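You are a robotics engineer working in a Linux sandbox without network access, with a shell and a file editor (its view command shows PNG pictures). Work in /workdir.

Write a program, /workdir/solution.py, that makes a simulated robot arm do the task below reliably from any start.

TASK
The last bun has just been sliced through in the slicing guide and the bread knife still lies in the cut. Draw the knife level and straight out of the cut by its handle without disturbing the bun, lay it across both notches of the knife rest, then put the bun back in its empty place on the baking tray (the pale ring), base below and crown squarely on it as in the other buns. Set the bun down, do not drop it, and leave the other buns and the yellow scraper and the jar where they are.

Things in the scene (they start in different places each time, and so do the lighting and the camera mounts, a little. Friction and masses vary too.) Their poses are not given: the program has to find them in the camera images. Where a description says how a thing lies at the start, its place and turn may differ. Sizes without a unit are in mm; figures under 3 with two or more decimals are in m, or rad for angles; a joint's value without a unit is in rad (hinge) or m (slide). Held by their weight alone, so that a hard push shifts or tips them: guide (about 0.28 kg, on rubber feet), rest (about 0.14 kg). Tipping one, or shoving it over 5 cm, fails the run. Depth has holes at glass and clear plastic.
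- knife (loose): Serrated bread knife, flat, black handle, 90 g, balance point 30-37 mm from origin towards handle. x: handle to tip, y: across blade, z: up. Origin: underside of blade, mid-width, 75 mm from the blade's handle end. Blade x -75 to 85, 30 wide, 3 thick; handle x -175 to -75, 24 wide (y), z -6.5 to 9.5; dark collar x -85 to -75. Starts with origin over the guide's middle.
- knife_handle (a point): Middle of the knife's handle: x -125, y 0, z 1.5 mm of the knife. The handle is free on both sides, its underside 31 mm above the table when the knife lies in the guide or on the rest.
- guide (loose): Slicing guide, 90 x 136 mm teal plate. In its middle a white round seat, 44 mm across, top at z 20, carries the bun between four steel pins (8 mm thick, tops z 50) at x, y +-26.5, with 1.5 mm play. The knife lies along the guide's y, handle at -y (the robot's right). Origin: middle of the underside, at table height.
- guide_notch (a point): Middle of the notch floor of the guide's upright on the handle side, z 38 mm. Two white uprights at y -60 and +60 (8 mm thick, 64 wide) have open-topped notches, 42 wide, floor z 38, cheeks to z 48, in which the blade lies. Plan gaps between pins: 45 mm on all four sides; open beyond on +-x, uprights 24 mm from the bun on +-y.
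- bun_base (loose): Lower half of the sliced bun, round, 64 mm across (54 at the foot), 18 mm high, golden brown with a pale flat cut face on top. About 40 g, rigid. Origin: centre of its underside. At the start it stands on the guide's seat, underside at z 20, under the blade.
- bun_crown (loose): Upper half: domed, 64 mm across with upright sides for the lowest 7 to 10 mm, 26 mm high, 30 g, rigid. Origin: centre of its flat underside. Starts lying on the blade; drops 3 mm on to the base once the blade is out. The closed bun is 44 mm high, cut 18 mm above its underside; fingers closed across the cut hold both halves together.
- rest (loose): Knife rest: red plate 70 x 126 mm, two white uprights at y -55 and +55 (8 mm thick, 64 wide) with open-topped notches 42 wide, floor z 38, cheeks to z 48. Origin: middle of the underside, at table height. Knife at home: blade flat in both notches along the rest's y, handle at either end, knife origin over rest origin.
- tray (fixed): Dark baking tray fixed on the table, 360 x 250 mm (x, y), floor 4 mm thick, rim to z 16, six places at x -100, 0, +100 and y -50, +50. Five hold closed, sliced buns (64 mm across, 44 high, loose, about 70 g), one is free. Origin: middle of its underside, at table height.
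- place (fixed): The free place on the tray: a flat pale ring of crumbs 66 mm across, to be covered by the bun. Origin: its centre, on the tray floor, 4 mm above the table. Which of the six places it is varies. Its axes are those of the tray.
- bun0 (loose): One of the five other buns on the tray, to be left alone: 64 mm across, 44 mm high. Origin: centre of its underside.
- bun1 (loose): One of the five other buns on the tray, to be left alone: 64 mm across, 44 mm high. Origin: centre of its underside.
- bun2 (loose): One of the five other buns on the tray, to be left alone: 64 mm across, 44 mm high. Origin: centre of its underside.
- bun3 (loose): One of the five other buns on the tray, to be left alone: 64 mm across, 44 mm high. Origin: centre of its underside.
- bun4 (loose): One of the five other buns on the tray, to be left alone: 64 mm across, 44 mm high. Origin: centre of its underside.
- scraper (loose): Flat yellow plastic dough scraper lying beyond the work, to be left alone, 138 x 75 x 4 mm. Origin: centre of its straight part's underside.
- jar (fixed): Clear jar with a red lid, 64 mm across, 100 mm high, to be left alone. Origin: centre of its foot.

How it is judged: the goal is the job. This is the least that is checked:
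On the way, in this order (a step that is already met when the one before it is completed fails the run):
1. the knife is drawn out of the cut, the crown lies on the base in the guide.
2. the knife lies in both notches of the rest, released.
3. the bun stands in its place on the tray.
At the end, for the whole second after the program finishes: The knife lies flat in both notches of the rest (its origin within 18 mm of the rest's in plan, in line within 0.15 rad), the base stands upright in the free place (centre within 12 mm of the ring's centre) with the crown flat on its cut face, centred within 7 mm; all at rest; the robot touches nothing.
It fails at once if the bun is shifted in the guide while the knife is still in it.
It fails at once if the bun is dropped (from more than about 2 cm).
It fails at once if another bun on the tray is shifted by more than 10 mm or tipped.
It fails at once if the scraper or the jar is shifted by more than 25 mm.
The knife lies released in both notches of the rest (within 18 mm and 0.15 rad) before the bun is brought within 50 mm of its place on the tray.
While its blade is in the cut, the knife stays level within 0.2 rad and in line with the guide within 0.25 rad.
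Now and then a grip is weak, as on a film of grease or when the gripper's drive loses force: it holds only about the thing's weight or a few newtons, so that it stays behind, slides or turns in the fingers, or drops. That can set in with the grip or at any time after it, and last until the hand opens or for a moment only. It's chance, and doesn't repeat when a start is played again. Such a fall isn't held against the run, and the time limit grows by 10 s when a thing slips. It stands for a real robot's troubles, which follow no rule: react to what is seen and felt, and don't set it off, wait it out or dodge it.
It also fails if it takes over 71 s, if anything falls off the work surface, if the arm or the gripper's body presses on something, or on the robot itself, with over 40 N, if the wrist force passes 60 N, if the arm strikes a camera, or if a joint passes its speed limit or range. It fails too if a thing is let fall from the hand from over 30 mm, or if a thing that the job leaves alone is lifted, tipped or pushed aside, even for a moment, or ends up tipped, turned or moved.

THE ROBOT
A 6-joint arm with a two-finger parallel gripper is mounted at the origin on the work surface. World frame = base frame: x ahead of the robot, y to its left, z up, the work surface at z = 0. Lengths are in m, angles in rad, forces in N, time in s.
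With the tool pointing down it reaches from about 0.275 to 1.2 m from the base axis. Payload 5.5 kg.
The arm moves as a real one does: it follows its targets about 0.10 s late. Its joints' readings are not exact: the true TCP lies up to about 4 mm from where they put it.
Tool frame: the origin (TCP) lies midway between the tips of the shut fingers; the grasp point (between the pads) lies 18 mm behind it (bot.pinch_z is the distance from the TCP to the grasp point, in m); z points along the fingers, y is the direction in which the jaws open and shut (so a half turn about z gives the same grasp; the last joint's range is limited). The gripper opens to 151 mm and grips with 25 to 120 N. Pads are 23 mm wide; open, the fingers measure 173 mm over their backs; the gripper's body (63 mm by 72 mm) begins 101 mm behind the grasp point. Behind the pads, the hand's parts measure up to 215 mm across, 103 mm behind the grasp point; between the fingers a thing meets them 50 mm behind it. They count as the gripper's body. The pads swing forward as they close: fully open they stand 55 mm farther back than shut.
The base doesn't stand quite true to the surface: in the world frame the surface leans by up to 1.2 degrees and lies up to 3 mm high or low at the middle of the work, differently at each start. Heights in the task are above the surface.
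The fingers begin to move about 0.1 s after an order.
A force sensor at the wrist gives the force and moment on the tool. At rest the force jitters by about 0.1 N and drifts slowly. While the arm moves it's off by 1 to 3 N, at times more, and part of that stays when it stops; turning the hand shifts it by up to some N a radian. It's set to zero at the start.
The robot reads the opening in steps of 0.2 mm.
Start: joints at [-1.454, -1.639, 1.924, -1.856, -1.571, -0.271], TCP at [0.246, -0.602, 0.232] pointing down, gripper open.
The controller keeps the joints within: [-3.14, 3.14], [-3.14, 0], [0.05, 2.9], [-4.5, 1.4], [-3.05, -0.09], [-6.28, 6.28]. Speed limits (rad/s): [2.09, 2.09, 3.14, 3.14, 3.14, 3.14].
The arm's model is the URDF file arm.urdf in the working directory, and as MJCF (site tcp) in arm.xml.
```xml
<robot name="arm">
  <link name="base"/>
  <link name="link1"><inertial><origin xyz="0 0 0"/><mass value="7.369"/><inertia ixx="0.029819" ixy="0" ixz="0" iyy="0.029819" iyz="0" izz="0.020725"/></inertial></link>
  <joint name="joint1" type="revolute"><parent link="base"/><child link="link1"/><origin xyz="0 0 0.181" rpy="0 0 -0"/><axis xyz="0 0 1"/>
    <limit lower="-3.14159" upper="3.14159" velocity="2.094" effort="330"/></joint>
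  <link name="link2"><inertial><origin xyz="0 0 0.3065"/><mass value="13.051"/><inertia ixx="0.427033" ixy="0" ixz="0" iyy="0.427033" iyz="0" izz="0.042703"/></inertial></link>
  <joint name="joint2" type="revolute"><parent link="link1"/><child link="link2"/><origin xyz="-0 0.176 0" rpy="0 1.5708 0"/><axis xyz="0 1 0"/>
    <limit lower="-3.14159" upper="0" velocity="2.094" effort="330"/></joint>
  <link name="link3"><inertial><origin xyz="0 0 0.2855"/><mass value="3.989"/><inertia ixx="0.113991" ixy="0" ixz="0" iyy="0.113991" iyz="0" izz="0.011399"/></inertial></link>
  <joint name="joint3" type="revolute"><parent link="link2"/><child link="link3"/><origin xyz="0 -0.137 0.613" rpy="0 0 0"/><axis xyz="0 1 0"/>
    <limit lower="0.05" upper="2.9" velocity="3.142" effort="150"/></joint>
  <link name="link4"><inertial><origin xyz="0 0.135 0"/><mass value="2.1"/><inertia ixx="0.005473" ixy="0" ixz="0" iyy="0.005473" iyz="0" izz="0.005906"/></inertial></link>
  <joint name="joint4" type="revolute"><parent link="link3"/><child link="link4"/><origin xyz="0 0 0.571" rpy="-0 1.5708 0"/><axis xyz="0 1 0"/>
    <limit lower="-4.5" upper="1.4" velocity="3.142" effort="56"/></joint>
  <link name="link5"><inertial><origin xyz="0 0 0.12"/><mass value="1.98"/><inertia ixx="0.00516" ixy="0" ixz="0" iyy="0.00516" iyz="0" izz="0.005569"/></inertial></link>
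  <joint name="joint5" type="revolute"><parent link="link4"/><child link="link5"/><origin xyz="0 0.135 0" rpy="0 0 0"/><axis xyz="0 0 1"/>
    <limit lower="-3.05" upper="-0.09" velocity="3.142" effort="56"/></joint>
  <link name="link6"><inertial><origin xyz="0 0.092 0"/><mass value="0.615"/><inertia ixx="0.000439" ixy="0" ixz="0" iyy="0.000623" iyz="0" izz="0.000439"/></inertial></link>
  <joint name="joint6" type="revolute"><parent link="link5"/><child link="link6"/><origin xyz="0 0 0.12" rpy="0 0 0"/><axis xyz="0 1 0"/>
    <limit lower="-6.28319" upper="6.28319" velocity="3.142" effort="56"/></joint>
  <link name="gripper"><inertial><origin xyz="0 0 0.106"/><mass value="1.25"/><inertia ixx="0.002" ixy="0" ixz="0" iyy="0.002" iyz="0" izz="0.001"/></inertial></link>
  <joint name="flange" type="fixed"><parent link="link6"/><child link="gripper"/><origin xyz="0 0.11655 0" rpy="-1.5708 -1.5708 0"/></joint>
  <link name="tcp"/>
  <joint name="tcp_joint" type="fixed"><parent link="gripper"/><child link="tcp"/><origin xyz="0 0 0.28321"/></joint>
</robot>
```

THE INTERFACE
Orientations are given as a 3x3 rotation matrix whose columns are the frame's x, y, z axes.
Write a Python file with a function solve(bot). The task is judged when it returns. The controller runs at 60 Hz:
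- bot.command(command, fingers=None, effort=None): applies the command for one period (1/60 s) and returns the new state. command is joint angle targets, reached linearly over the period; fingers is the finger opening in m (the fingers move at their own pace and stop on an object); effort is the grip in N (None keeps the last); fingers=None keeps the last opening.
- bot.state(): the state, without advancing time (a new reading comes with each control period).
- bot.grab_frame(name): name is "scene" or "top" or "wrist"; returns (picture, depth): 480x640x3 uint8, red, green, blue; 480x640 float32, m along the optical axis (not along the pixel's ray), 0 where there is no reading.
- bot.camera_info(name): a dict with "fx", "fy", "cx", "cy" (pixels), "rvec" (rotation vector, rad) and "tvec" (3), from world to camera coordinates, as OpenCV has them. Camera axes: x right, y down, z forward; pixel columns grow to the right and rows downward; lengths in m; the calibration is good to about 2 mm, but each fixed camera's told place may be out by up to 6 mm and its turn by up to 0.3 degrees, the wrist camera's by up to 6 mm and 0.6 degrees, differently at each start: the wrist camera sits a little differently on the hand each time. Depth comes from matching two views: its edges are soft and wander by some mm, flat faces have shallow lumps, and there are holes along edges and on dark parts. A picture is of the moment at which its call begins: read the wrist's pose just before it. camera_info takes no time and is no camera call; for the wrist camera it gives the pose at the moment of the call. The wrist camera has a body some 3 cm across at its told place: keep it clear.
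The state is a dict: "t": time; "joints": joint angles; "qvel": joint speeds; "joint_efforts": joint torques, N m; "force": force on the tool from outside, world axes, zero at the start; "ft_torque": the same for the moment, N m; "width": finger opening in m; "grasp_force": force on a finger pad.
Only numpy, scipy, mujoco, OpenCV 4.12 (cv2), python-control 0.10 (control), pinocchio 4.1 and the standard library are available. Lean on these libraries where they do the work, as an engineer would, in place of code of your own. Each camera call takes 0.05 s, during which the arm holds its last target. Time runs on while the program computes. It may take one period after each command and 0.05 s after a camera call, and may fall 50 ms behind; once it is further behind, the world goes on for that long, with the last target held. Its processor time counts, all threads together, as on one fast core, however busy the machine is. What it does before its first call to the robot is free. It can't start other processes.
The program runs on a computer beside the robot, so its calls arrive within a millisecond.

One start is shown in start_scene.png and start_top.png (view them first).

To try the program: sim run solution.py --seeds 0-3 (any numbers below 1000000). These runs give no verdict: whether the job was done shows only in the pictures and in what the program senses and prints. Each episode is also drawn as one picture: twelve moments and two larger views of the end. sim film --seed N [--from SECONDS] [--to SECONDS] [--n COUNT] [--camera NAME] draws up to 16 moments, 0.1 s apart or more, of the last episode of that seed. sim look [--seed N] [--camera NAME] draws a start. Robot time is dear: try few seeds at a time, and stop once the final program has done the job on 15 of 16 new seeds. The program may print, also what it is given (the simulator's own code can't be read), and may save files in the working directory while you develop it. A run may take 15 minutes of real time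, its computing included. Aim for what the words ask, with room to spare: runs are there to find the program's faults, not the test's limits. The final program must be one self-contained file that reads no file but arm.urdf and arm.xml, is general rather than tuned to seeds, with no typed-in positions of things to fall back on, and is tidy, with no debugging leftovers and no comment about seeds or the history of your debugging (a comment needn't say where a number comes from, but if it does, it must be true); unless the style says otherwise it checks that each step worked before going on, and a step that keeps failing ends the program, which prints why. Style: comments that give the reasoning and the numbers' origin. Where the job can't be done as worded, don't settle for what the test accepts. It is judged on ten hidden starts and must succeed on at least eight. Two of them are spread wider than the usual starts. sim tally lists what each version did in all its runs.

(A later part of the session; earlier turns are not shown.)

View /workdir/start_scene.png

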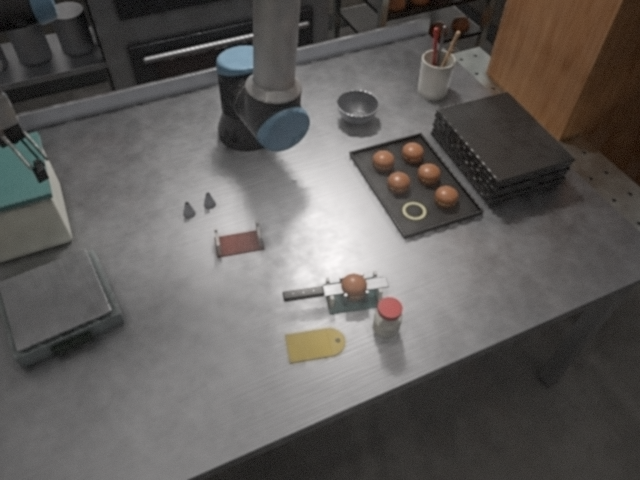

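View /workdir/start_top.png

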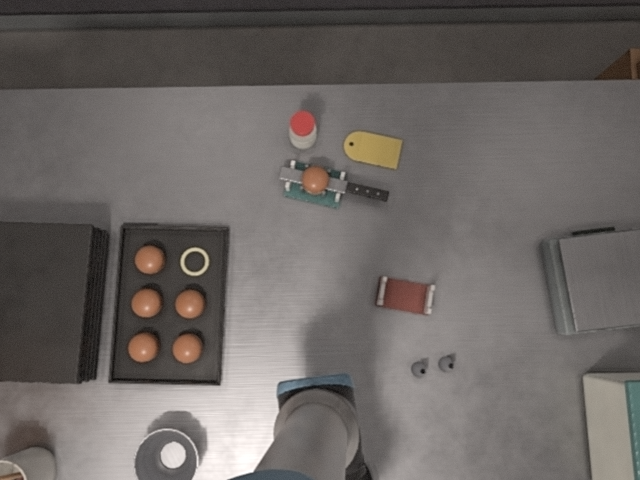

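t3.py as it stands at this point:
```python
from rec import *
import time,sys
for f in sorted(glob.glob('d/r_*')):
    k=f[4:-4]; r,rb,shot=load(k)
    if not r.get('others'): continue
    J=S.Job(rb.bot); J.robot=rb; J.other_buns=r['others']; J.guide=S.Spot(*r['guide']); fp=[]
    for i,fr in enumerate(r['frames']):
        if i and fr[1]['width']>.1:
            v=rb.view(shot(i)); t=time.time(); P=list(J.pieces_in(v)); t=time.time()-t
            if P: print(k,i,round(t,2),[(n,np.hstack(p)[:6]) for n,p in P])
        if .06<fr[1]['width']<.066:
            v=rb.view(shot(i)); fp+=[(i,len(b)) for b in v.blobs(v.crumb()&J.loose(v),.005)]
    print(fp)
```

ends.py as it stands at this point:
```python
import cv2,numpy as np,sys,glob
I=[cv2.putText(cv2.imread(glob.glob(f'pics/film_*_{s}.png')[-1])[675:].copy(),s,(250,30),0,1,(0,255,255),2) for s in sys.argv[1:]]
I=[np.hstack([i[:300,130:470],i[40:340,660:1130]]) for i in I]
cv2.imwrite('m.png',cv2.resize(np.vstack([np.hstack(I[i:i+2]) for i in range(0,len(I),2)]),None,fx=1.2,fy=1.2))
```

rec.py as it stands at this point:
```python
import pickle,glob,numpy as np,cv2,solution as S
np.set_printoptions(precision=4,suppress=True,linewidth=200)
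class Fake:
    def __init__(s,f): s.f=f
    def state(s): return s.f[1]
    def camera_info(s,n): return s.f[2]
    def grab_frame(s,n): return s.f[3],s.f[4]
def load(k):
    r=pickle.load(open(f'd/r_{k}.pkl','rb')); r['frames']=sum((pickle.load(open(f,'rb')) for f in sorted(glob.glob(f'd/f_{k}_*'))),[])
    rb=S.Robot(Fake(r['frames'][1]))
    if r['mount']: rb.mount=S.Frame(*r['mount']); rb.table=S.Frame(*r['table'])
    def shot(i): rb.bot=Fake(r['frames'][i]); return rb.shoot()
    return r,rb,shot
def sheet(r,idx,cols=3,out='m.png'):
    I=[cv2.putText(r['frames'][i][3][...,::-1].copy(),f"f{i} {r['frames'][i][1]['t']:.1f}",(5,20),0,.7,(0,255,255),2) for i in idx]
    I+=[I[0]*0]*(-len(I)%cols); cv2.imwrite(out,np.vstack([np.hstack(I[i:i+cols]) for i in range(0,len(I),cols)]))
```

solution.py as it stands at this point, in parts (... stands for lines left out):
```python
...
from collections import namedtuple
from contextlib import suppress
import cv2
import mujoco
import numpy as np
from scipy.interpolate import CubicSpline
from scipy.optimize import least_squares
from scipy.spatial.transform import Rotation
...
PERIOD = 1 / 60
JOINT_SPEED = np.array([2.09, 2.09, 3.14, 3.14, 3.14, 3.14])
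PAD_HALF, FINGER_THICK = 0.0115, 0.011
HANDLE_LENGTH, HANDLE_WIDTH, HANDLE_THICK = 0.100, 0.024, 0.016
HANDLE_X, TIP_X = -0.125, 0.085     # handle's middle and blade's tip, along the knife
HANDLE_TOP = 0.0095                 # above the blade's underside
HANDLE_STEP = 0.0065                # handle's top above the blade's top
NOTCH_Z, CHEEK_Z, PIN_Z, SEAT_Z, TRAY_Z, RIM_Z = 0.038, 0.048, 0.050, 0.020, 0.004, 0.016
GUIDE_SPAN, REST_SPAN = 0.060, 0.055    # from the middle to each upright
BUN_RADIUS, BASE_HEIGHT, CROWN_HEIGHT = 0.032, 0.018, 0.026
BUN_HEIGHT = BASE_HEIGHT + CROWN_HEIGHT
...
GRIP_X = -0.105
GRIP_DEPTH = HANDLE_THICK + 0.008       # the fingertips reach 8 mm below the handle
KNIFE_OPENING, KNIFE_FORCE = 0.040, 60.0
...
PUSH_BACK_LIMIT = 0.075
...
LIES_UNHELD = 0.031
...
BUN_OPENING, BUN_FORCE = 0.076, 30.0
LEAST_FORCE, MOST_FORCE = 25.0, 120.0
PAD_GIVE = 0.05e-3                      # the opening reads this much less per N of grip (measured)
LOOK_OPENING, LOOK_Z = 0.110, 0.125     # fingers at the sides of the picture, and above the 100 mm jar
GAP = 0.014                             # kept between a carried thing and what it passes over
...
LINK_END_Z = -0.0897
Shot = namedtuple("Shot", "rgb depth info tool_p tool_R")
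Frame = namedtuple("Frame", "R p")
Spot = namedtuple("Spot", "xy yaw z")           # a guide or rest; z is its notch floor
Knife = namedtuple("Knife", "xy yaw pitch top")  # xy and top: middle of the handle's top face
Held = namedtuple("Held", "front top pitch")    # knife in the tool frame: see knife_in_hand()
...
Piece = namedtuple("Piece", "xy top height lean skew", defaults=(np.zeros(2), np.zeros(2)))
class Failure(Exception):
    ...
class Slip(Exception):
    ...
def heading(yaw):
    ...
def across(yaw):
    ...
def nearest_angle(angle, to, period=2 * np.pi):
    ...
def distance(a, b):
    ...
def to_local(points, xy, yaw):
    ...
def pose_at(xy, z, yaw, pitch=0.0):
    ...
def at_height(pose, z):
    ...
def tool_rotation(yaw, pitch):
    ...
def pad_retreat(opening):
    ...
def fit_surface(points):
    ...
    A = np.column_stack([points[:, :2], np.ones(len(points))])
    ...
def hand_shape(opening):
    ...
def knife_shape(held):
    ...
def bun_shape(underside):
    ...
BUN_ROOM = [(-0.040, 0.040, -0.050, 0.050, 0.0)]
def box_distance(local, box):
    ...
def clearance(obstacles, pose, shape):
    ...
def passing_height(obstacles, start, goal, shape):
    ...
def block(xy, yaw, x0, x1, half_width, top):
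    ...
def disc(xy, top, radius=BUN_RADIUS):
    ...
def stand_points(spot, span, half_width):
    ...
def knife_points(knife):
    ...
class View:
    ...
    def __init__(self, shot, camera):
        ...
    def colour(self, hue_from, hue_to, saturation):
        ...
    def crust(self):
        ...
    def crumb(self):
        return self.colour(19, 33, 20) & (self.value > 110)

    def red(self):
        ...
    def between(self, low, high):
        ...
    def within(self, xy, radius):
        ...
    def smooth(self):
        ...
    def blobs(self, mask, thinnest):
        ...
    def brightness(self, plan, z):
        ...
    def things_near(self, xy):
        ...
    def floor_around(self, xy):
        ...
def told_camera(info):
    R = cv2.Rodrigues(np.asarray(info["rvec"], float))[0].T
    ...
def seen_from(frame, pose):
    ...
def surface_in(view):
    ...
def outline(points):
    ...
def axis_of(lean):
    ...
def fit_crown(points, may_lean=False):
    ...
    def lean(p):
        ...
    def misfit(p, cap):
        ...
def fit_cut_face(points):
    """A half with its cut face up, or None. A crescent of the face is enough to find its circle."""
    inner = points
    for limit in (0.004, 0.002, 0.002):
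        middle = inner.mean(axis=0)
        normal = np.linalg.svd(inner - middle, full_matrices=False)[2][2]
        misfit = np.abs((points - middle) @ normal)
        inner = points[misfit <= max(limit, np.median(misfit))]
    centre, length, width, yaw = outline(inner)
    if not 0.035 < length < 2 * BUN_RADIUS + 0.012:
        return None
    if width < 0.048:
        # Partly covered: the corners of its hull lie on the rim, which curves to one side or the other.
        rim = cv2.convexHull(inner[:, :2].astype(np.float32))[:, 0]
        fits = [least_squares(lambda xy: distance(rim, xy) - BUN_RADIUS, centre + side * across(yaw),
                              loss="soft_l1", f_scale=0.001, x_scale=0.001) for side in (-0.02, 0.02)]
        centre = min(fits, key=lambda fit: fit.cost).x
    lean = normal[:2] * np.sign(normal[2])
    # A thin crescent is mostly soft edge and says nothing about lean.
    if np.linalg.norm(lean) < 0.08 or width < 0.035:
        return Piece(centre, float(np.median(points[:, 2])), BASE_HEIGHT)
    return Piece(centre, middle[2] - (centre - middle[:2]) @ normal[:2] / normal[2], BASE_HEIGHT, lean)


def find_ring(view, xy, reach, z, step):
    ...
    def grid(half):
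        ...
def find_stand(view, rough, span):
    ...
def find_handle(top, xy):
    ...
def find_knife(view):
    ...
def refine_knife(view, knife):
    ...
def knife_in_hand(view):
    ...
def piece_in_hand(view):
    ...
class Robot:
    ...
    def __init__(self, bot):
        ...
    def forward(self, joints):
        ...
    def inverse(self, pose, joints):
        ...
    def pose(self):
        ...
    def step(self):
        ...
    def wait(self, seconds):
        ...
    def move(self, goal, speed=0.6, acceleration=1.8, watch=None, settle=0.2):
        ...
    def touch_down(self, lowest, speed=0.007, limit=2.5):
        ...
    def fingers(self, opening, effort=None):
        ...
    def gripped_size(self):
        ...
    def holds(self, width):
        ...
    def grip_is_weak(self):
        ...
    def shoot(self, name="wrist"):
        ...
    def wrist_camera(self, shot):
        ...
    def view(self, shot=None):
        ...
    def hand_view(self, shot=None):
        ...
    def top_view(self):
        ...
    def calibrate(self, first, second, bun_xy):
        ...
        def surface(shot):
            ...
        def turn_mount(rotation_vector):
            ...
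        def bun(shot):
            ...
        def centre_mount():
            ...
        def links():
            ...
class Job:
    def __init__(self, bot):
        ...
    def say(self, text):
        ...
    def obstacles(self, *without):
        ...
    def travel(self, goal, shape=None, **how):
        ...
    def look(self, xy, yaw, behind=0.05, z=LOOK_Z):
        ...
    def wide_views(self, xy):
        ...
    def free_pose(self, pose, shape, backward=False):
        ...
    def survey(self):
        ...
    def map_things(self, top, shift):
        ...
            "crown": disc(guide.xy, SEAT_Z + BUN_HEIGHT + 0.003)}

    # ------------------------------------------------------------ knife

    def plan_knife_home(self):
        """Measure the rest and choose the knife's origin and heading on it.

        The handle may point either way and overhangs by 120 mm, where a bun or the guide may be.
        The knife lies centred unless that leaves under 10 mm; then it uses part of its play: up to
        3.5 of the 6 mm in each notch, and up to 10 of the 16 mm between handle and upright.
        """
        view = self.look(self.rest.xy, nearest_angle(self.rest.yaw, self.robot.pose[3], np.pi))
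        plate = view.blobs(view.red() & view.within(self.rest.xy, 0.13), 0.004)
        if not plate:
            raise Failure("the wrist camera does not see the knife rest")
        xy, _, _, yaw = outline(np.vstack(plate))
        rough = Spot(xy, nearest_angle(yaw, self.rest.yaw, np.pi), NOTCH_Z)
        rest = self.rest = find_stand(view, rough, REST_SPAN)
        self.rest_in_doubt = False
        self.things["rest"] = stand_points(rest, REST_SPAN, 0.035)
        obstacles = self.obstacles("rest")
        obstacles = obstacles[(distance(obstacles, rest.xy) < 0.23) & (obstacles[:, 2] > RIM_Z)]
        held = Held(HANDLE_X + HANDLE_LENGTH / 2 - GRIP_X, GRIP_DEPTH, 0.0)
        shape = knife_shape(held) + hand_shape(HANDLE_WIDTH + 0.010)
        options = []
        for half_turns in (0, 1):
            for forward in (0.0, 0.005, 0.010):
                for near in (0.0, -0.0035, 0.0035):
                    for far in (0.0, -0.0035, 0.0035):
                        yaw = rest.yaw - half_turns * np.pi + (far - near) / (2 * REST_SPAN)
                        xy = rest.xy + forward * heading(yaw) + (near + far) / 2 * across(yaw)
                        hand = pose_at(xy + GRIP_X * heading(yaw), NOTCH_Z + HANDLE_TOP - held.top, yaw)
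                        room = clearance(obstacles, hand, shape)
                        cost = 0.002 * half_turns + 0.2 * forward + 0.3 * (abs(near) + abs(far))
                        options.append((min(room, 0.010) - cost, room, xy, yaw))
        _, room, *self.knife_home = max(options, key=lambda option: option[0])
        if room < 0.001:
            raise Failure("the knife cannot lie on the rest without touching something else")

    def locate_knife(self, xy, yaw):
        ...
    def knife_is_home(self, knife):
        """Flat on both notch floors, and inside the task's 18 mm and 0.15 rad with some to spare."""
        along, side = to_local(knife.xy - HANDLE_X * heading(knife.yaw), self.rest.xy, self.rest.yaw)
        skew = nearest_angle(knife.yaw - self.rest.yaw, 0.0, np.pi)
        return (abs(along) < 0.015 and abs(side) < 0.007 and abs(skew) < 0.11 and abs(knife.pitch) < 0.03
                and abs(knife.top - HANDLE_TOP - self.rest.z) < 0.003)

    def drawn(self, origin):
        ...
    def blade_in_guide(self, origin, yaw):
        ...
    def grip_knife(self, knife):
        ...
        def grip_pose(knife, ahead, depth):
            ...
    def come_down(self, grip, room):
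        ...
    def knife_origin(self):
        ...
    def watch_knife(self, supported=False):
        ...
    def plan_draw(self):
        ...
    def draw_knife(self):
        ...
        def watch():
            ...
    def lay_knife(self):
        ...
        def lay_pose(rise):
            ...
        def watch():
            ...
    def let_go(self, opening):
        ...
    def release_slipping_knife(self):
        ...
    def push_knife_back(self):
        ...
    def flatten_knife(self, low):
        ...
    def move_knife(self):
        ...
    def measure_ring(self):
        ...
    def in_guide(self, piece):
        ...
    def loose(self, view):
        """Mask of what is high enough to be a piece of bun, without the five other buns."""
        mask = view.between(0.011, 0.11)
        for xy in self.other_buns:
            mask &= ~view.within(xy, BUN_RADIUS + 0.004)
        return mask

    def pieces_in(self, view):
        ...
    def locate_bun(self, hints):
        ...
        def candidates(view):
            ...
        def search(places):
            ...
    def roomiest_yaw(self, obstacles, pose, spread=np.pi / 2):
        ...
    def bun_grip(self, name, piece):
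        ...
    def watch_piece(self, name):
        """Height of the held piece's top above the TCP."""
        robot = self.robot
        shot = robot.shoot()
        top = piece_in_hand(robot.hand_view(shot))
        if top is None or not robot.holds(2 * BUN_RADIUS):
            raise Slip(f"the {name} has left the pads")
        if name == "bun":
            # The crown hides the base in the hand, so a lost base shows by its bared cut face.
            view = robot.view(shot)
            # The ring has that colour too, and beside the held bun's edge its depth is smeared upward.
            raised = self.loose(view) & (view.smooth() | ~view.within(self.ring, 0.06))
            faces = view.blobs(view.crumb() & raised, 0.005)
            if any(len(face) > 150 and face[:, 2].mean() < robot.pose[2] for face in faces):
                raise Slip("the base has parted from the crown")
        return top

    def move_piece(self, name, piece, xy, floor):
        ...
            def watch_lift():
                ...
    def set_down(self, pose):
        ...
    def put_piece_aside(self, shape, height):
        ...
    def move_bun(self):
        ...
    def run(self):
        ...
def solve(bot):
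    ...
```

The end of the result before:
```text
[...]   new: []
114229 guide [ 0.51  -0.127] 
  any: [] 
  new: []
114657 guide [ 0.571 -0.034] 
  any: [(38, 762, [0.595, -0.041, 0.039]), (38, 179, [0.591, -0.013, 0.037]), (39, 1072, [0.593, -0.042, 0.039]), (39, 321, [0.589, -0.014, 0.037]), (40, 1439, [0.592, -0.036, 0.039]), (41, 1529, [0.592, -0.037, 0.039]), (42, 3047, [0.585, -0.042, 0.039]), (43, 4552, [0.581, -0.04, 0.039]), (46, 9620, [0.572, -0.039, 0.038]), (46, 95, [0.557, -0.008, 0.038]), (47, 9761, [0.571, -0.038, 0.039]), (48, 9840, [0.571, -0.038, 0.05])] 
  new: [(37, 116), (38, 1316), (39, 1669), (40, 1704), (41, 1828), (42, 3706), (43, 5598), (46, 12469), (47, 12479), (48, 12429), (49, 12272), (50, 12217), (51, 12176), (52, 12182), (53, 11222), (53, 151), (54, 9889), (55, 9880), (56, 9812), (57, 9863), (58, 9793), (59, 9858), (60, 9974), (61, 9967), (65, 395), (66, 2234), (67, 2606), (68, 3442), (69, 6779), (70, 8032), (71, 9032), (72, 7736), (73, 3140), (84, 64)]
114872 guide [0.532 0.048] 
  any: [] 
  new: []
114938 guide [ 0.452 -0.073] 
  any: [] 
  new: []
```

```bash
cd /workdir; python t3.py | grep -v '^\[' | cut -d' ' -f1,2,4- > a.txt; python - <<'E'
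exec(open('ed.py').read())
rep("& (self.value > 110)","& (self.value > 60)")
cut("            # The ring has that colour too","            if any(len(face)",'''            # Only flat faces count, as the jar's side and the ring's smeared edge have that colour
            # too. In the guide just a crescent shows, too narrow to look flat.
            flat = view.smooth() | view.within(self.guide.xy, BUN_RADIUS + 0.002)
            faces = view.blobs(view.crumb() & self.loose(view) & flat, 0.005)
''')
cut("    # A thin crescent is mostly soft edge","    return Piece(centre, middle[2]",'''    low, top, high = np.percentile(points[:, 2], [20, 50, 80])
    # A thin crescent is mostly soft edge and says nothing about lean.
    if np.linalg.norm(lean) < 0.08 or width < 0.035:
        return Piece(centre, top, BASE_HEIGHT) if high - low < 0.008 else None
    if np.linalg.norm(lean) > 0.7:      # an upright face, such as the jar's side
        return None
''')
save()
E
python t3.py | grep -v '^\[' | cut -d' ' -f1,2,4- > b.txt; diff a.txt b.txt; wc -l b.txt; awk 'length>120' solution.py; sed -n '/^def fit_cut_face/,/^def find_ring/p' solution.py
```

```text
23,25c23,25
< 110625 57 [('crown', array([0.3604, 0.0959, 0.0266, 0.026 , 0.    , 0.    ])), ('base', array([ 0.3786,  0.1804,  0.0289,  0.018 , -0.0454, -0.4261]))]
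< 110625 58 [('crown', array([0.3617, 0.0959, 0.0272, 0.026 , 0.    , 0.    ])), ('base', array([ 0.3788,  0.1802,  0.029 ,  0.018 , -0.0421, -0.4128]))]
< 110625 59 [('crown', array([0.3628, 0.0945, 0.0272, 0.026 , 0.    , 0.    ])), ('base', array([ 0.3804,  0.1793,  0.0288,  0.018 , -0.0414, -0.4215]))]
---
> 110625 57 [('crown', array([0.3604, 0.0959, 0.0266, 0.026 , 0.    , 0.    ])), ('base', array([ 0.3786,  0.1804,  0.0289,  0.018 , -0.0455, -0.4262]))]
> 110625 58 [('crown', array([0.3617, 0.0959, 0.0272, 0.026 , 0.    , 0.    ])), ('base', array([ 0.3788,  0.1802,  0.029 ,  0.018 , -0.0419, -0.4131]))]
> 110625 59 [('crown', array([0.3628, 0.0945, 0.0272, 0.026 , 0.    , 0.    ])), ('base', array([ 0.3804,  0.1793,  0.0288,  0.018 , -0.0414, -0.4216]))]
72c72
< 114657 77 [('crown', array([0.5221, 0.2792, 0.049 , 0.044 , 0.    , 0.    ])), ('base', array([0.5158, 0.2741, 0.023 , 0.018 , 0.    , 0.    ]))]
---
> 114657 77 [('crown', array([0.5221, 0.2792, 0.049 , 0.044 , 0.    , 0.    ])), ('base', array([0.5158, 0.274 , 0.023 , 0.018 , 0.    , 0.    ]))]
82 b.txt
def fit_cut_face(points):
    """A half with its cut face up, or None. A crescent of the face is enough to find its circle."""
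    inner = points
    for limit in (0.004, 0.002, 0.002):
        middle = inner.mean(axis=0)
        normal = np.linalg.svd(inner - middle, full_matrices=False)[2][2]
        misfit = np.abs((points - middle) @ normal)
        inner = points[misfit <= max(limit, np.median(misfit))]
    centre, length, width, yaw = outline(inner)
    if not 0.035 < length < 2 * BUN_RADIUS + 0.012:
        return None
    if width < 0.048:
        # Partly covered: the corners of its hull lie on the rim, which curves to one side or the other.
        rim = cv2.convexHull(inner[:, :2].astype(np.float32))[:, 0]
        fits = [least_squares(lambda xy: distance(rim, xy) - BUN_RADIUS, centre + side * across(yaw),
                              loss="soft_l1", f_scale=0.001, x_scale=0.001) for side in (-0.02, 0.02)]
        centre = min(fits, key=lambda fit: fit.cost).x
    lean = normal[:2] * np.sign(normal[2])
    low, top, high = np.percentile(points[:, 2], [20, 50, 80])
    # A thin crescent is mostly soft edge and says nothing about lean.
    if np.linalg.norm(lean) < 0.08 or width < 0.035:
        return Piece(centre, top, BASE_HEIGHT) if high - low < 0.008 else None
    if np.linalg.norm(lean) > 0.7:      # an upright face, such as the jar's side
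        return None
    return Piece(centre, middle[2] - (centre - middle[:2]) @ normal[:2] / normal[2], BASE_HEIGHT, lean)


def find_ring(view, xy, reach, z, step):
```

```bash
cd /workdir; python - <<'E'
exec(open('ed.py').read())
rep('''without the five other buns."""
        mask = view.between(0.011, 0.11)
''','''without the guide's seat and the other buns."""
        mask = view.between(0.011, 0.11) & ~(view.within(self.guide.xy, 0.026) & (view.z < SEAT_Z + 0.006))
''')
save()
E
awk 'length>120' solution.py; sim run solution.py --seeds 2015,3000-3007 | grep -v drawn; python ends.py 300{0..7}
```

View /workdir/m.png

```text
seed 2015: ran (34.18 s, 0.07 s of it while the program computed)
  peaks (forces smoothed over 0.04 s; joint_speed as a share of its limit): {'wrist_N': 6.62, 'joint_speed': 0.69}
  printed:
     14.0 s  the knife is out of the cut
     19.3 s  the knife lies on the rest
     32.8 s  the bun stands in its place
seed 3000: ran (7.24 s, 0.07 s of it while the program computed)
  peaks (forces smoothed over 0.04 s; joint_speed as a share of its limit): {'wrist_N': 2.9, 'joint_speed': 0.69}
  printed:
      5.9 s  stopped: the knife cannot lie on the rest without touching something else
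seed 3001: ran (48.51 s, 0.07 s of it while the program computed)
  peaks (forces smoothed over 0.04 s; joint_speed as a share of its limit): {'wrist_N': 14.43, 'joint_speed': 0.69}
  printed:
     10.2 s  the grip on the knife is weak
     14.1 s  the grip on the knife is weak
     21.9 s  the knife is out of the cut
     28.2 s  the knife lies on the rest
     34.6 s  the bun is not firmly held
     47.2 s  the bun stands in its place
seed 3002: ran (34.25 s, 0.08 s of it while the program computed)
  peaks (forces smoothed over 0.04 s; joint_speed as a share of its limit): {'wrist_N': 6.94, 'joint_speed': 0.69}
  printed:
     14.0 s  the knife is out of the cut
     19.2 s  the knife lies on the rest
     32.9 s  the bun stands in its place
seed 3003: ran (37.21 s, 0.06 s of it while the program computed)
  peaks (forces smoothed over 0.04 s; joint_speed as a share of its limit): {'wrist_N': 6.72, 'joint_speed': 0.69}
  printed:
     13.3 s  the knife is out of the cut
     20.1 s  the knife lies on the rest
     35.9 s  the bun stands in its place
seed 3004: ran (37.77 s, 0.07 s of it while the program computed)
  peaks (forces smoothed over 0.04 s; joint_speed as a share of its limit): {'wrist_N': 5.59, 'joint_speed': 0.69}
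  printed:
     13.9 s  the knife is out of the cut
     20.4 s  the knife lies on the rest
     36.4 s  the bun stands in its place
seed 3005: ran (37.48 s, 0.07 s of it while the program computed)
  peaks (forces smoothed over 0.04 s; joint_speed as a share of its limit): {'wrist_N': 5.98, 'joint_speed': 0.69}
  printed:
     13.6 s  the knife is out of the cut
     22.2 s  the knife lies on the rest
     36.1 s  the bun stands in its place
seed 3006: ran (35.65 s, 0.07 s of it while the program computed)
  peaks (forces smoothed over 0.04 s; joint_speed as a share of its limit): {'wrist_N': 5.18, 'joint_speed': 0.69}
  printed:
     13.9 s  the knife is out of the cut
     19.3 s  the knife lies on the rest
     34.3 s  the bun stands in its place
seed 3007: ran (35.62 s, 0.05 s of it while the program computed)
  peaks (forces smoothed over 0.04 s; joint_speed as a share of its limit): {'wrist_N': 5.89, 'joint_speed': 0.69}
  printed:
     13.9 s  the knife is out of the cut
     19.4 s  the knife lies on the rest
     34.3 s  the bun stands in its place
9 run
```

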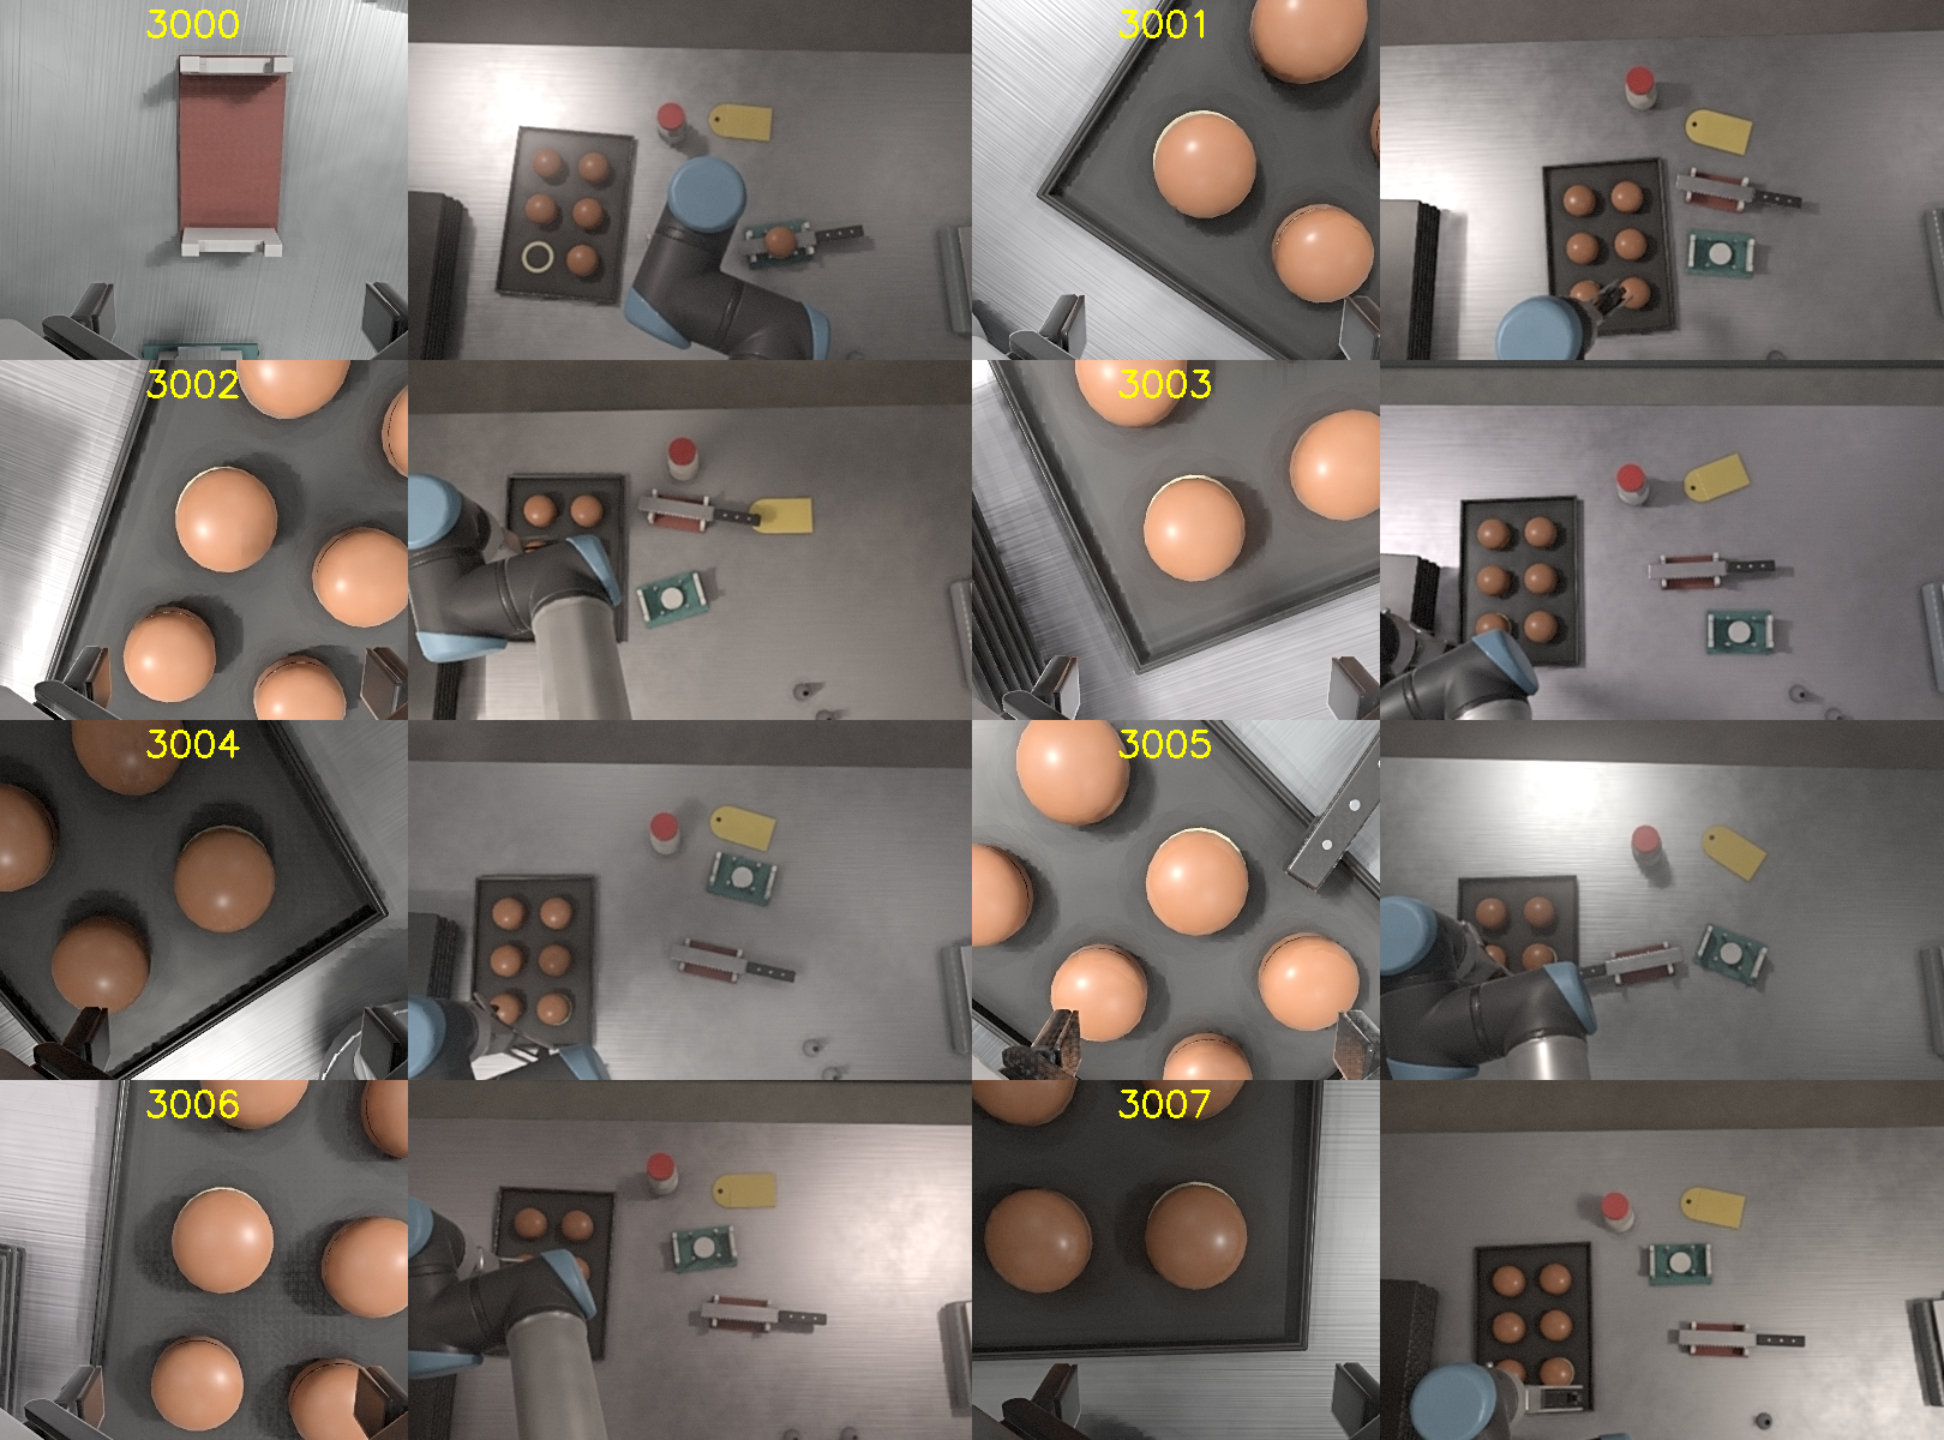

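```bash
cd /workdir; ls d/r_* > before; sim run dev.py --seeds 3000 | grep -E "key|stop"; K=$(ls -t d/r_* | head -1); cat > t7.py <<E
from rec import *
import matplotlib.pyplot as plt
r,rb,shot=load('${K:4:6}'); T=r['things']
fig,ax=plt.subplots(2,1,figsize=(16,16))
ax[0].imshow(r['frames'][0][3]); ax[0].set_xlim(100,520); ax[0].set_ylim(360,150)
v=rb.view(shot(3)); m=v.between(.02,.11); P=v.xyz[m]; ax[1].scatter(-P[:,1],P[:,0],c='y',s=1)
for n,p in T.items():
    p=p[p[:,2]>.017]; ax[1].scatter(-p[:,1],p[:,0],s=4,label=n)
rest=T['rest']; c=S.outline(rest); print(c, r['guide'], r['others'])
for h in (0,np.pi):
    k=S.block(c[0],c[3]+h,-.175,-.075,.012,0); ax[1].plot(-k[:,1],k[:,0],'k,')
ax[1].set_aspect(1); ax[1].set_xlim(-.35,.25); ax[1].set_ylim(c[0][0]-.15,c[0][0]+.15); ax[1].grid(); ax[1].legend()
plt.tight_layout(); plt.savefig('m.png',dpi=90)
E
python t7.py
```

View /workdir/m.png

```text
    key 112025
      5.9 s  stopped: the knife cannot lie on the rest without touching something else
(array([0.4991, 0.0499]), 0.126, 0.07000003814697266, np.float64(1.7089419244212236)) (array([ 0.5108, -0.1657]), np.float64(1.7286405510998568), np.float64(0.038056071856990455)) [array([0.4651, 0.2469]), array([0.5728, 0.3423]), array([0.5676, 0.2436]), array([0.6659, 0.2341]), array([0.6718, 0.331 ])]
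```

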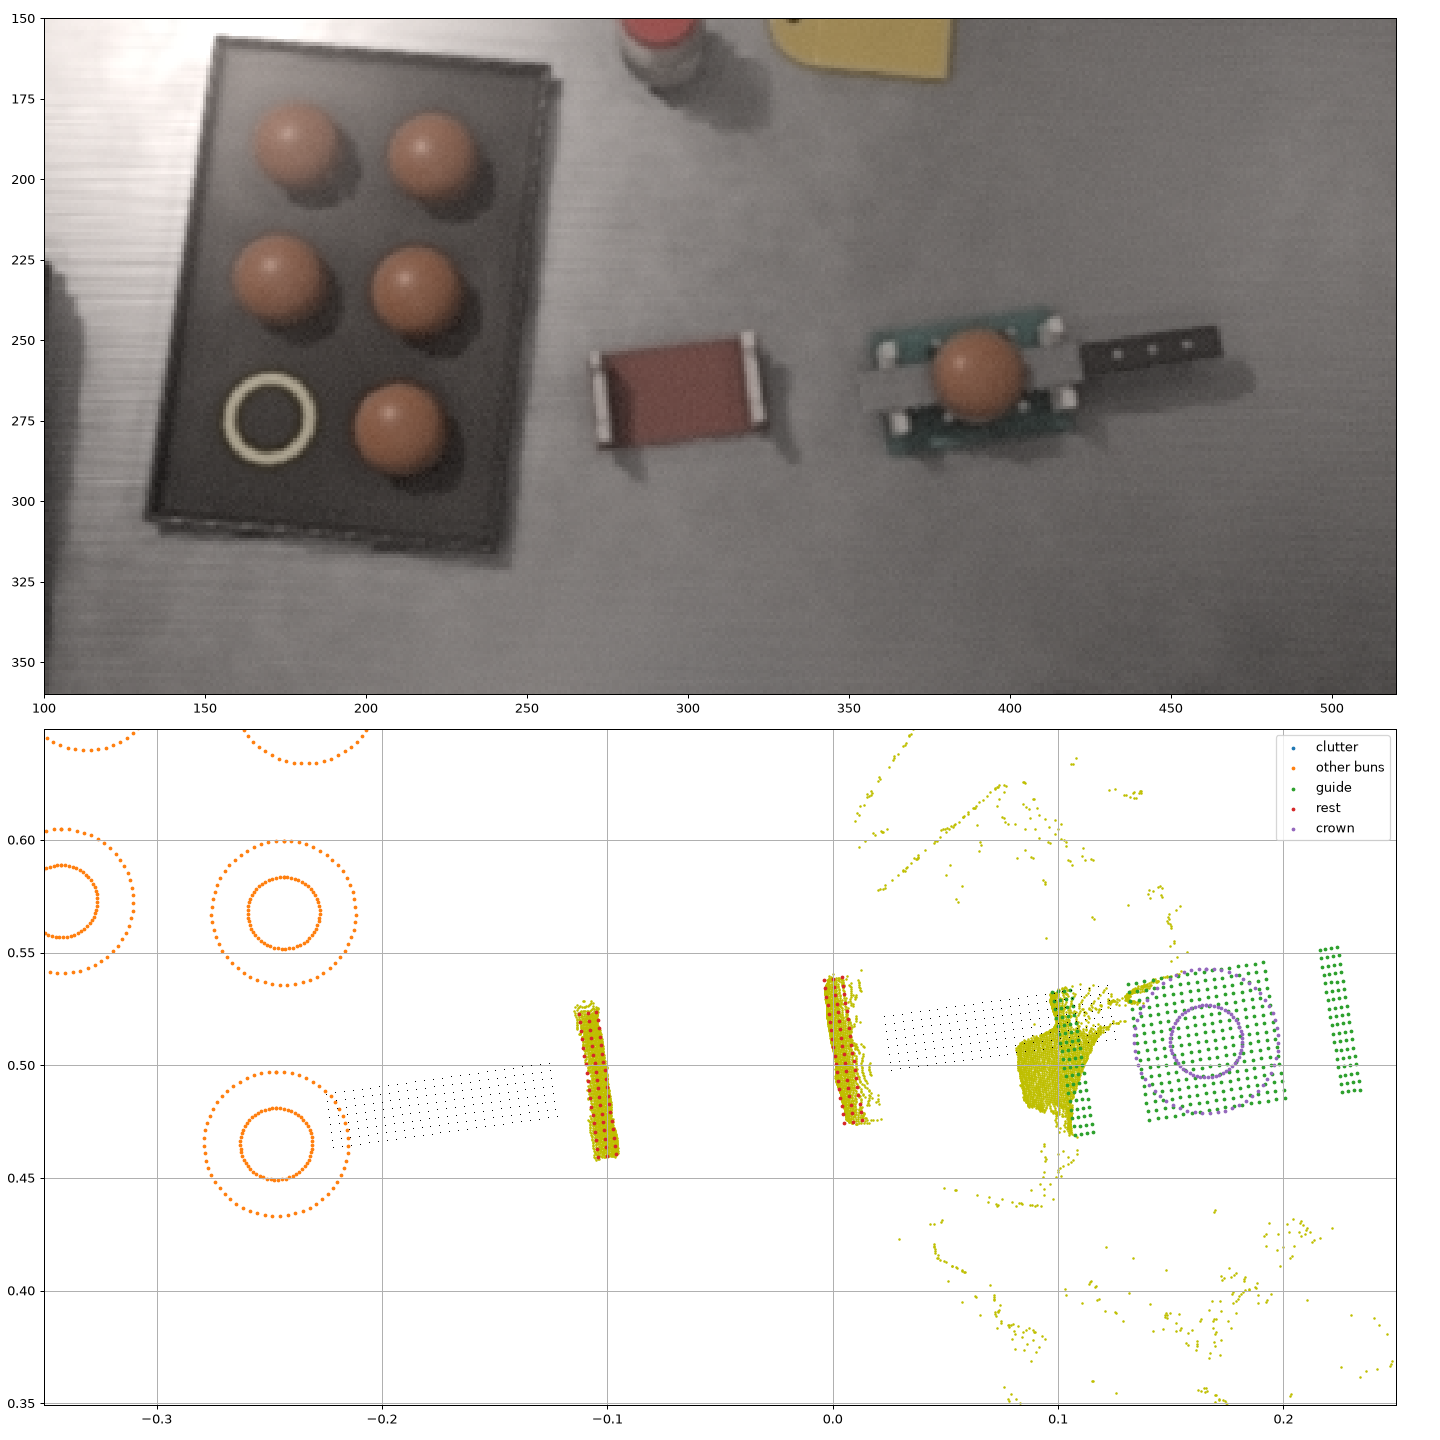

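```bash
cd /workdir; python - <<'E'
exec(open('ed.py').read())
rep('''        The handle may point either way and overhangs by 120 mm, where a bun or the guide may be.
        The knife lies centred unless that leaves under 10 mm; then it uses part of its play: up to
        3.5 of the 6 mm in each notch, and up to 10 of the 16 mm between handle and upright.
''','''        The handle may point either way and overhangs by 120 mm, where the guide, a bun or the free
        place may be. The knife lies centred unless that leaves under 10 mm; then it uses its play:
        up to 4 of the 6 mm in each notch, and up to 14 of the 16 mm between handle and upright.
''')
rep('''        obstacles = self.obstacles("rest")
''','''        obstacles = np.vstack([self.obstacles("rest"), disc(self.ring, TRAY_Z + BUN_HEIGHT)])
''')
rep("for forward in (0.0, 0.005, 0.010):","for forward in (0.0, 0.005, 0.010, 0.014):")
rep("for near in (0.0, -0.0035, 0.0035):","for near in (0.0, -0.004, 0.004):")
rep("for far in (0.0, -0.0035, 0.0035):","for far in (0.0, -0.004, 0.004):")
rep("return (abs(along) < 0.015 and abs(side) < 0.007 and abs(skew) < 0.11 and abs(knife.pitch) < 0.03\n                and abs(knife.top","return (np.hypot(along, side) < 0.0165 and abs(side) < 0.007 and abs(skew) < 0.11\n                and abs(knife.pitch) < 0.03 and abs(knife.top")
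save()
E
sim run dev.py --seeds 3000,3005 | grep -v -E "come_down|drawn"; python ends.py 3000 3005; sim film --seed 3000 --from 17.5 --to 23.5 --n 8 --camera wrist
```

View /workdir/pics/part_8_3000.png

```text
seed 3000: ran (39.02 s, 0.08 s of it while the program computed)
  peaks (forces smoothed over 0.04 s; joint_speed as a share of its limit): {'wrist_N': 6.38, 'joint_speed': 0.69}
  printed:
    modes []
    key 112025
    4.97-5.95 f3 plan_knife_home [ 0.0019 -0.0139 -3.1416]
    7.22-7.22 f4 find_knife [ 0.5309 -0.2895  1.7228  0.0023  0.0476]
    9.10-9.10 f6 plan_draw (array([ 0.5272, -0.2698,  0.0246,  1.7268,  0.    ]), np.float64(0.161))
     13.5 s  the knife is out of the cut
    22.68-22.68 f42 find_knife [0.4825 0.1608 4.8964 0.0062 0.0488]
     22.6 s  the knife lies on the rest
    23.88-25.75 f44 locate_bun {'bun': array([ 0.5112, -0.1682,  0.0646,  0.044 ,  0.    ,  0.    ,  0.    ,  0.    ])}
    36.95-37.72 f66 locate_bun {'bun': array([0.4741, 0.349 , 0.0505, 0.044 , 0.    , 0.    , 0.    , 0.    ])}
     37.7 s  the bun stands in its place
    saved 112025
seed 3005: ran (37.47 s, 0.1 s of it while the program computed)
  peaks (forces smoothed over 0.04 s; joint_speed as a share of its limit): {'wrist_N': 5.53, 'joint_speed': 0.69}
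  printed:
    modes []
    key 112166
    5.12-6.05 f3 plan_knife_home [ 0.      0.     -3.1416]
    7.27-7.27 f4 find_knife [ 0.4845 -0.2275  1.2034 -0.0001  0.0478]
    9.15-9.15 f6 plan_draw (array([ 0.4909, -0.2085,  0.0248,  1.2074,  0.    ]), np.float64(0.161))
     13.6 s  the knife is out of the cut
    22.23-22.23 f40 find_knife [0.4757 0.2    4.9245 0.0027 0.0487]
     22.2 s  the knife lies on the rest
    23.53-25.05 f42 locate_bun {'bun': array([ 0.5283, -0.1124,  0.0647,  0.044 ,  0.    ,  0.    ,  0.    ,  0.    ])}
    35.40-36.17 f60 locate_bun {'bun': array([0.5042, 0.2928, 0.0494, 0.044 , 0.    , 0.    , 0.    , 0.    ])}
     36.1 s  the bun stands in its place
    saved 112166
2 run
picture: /workdir/pics/part_8_3000.png
```

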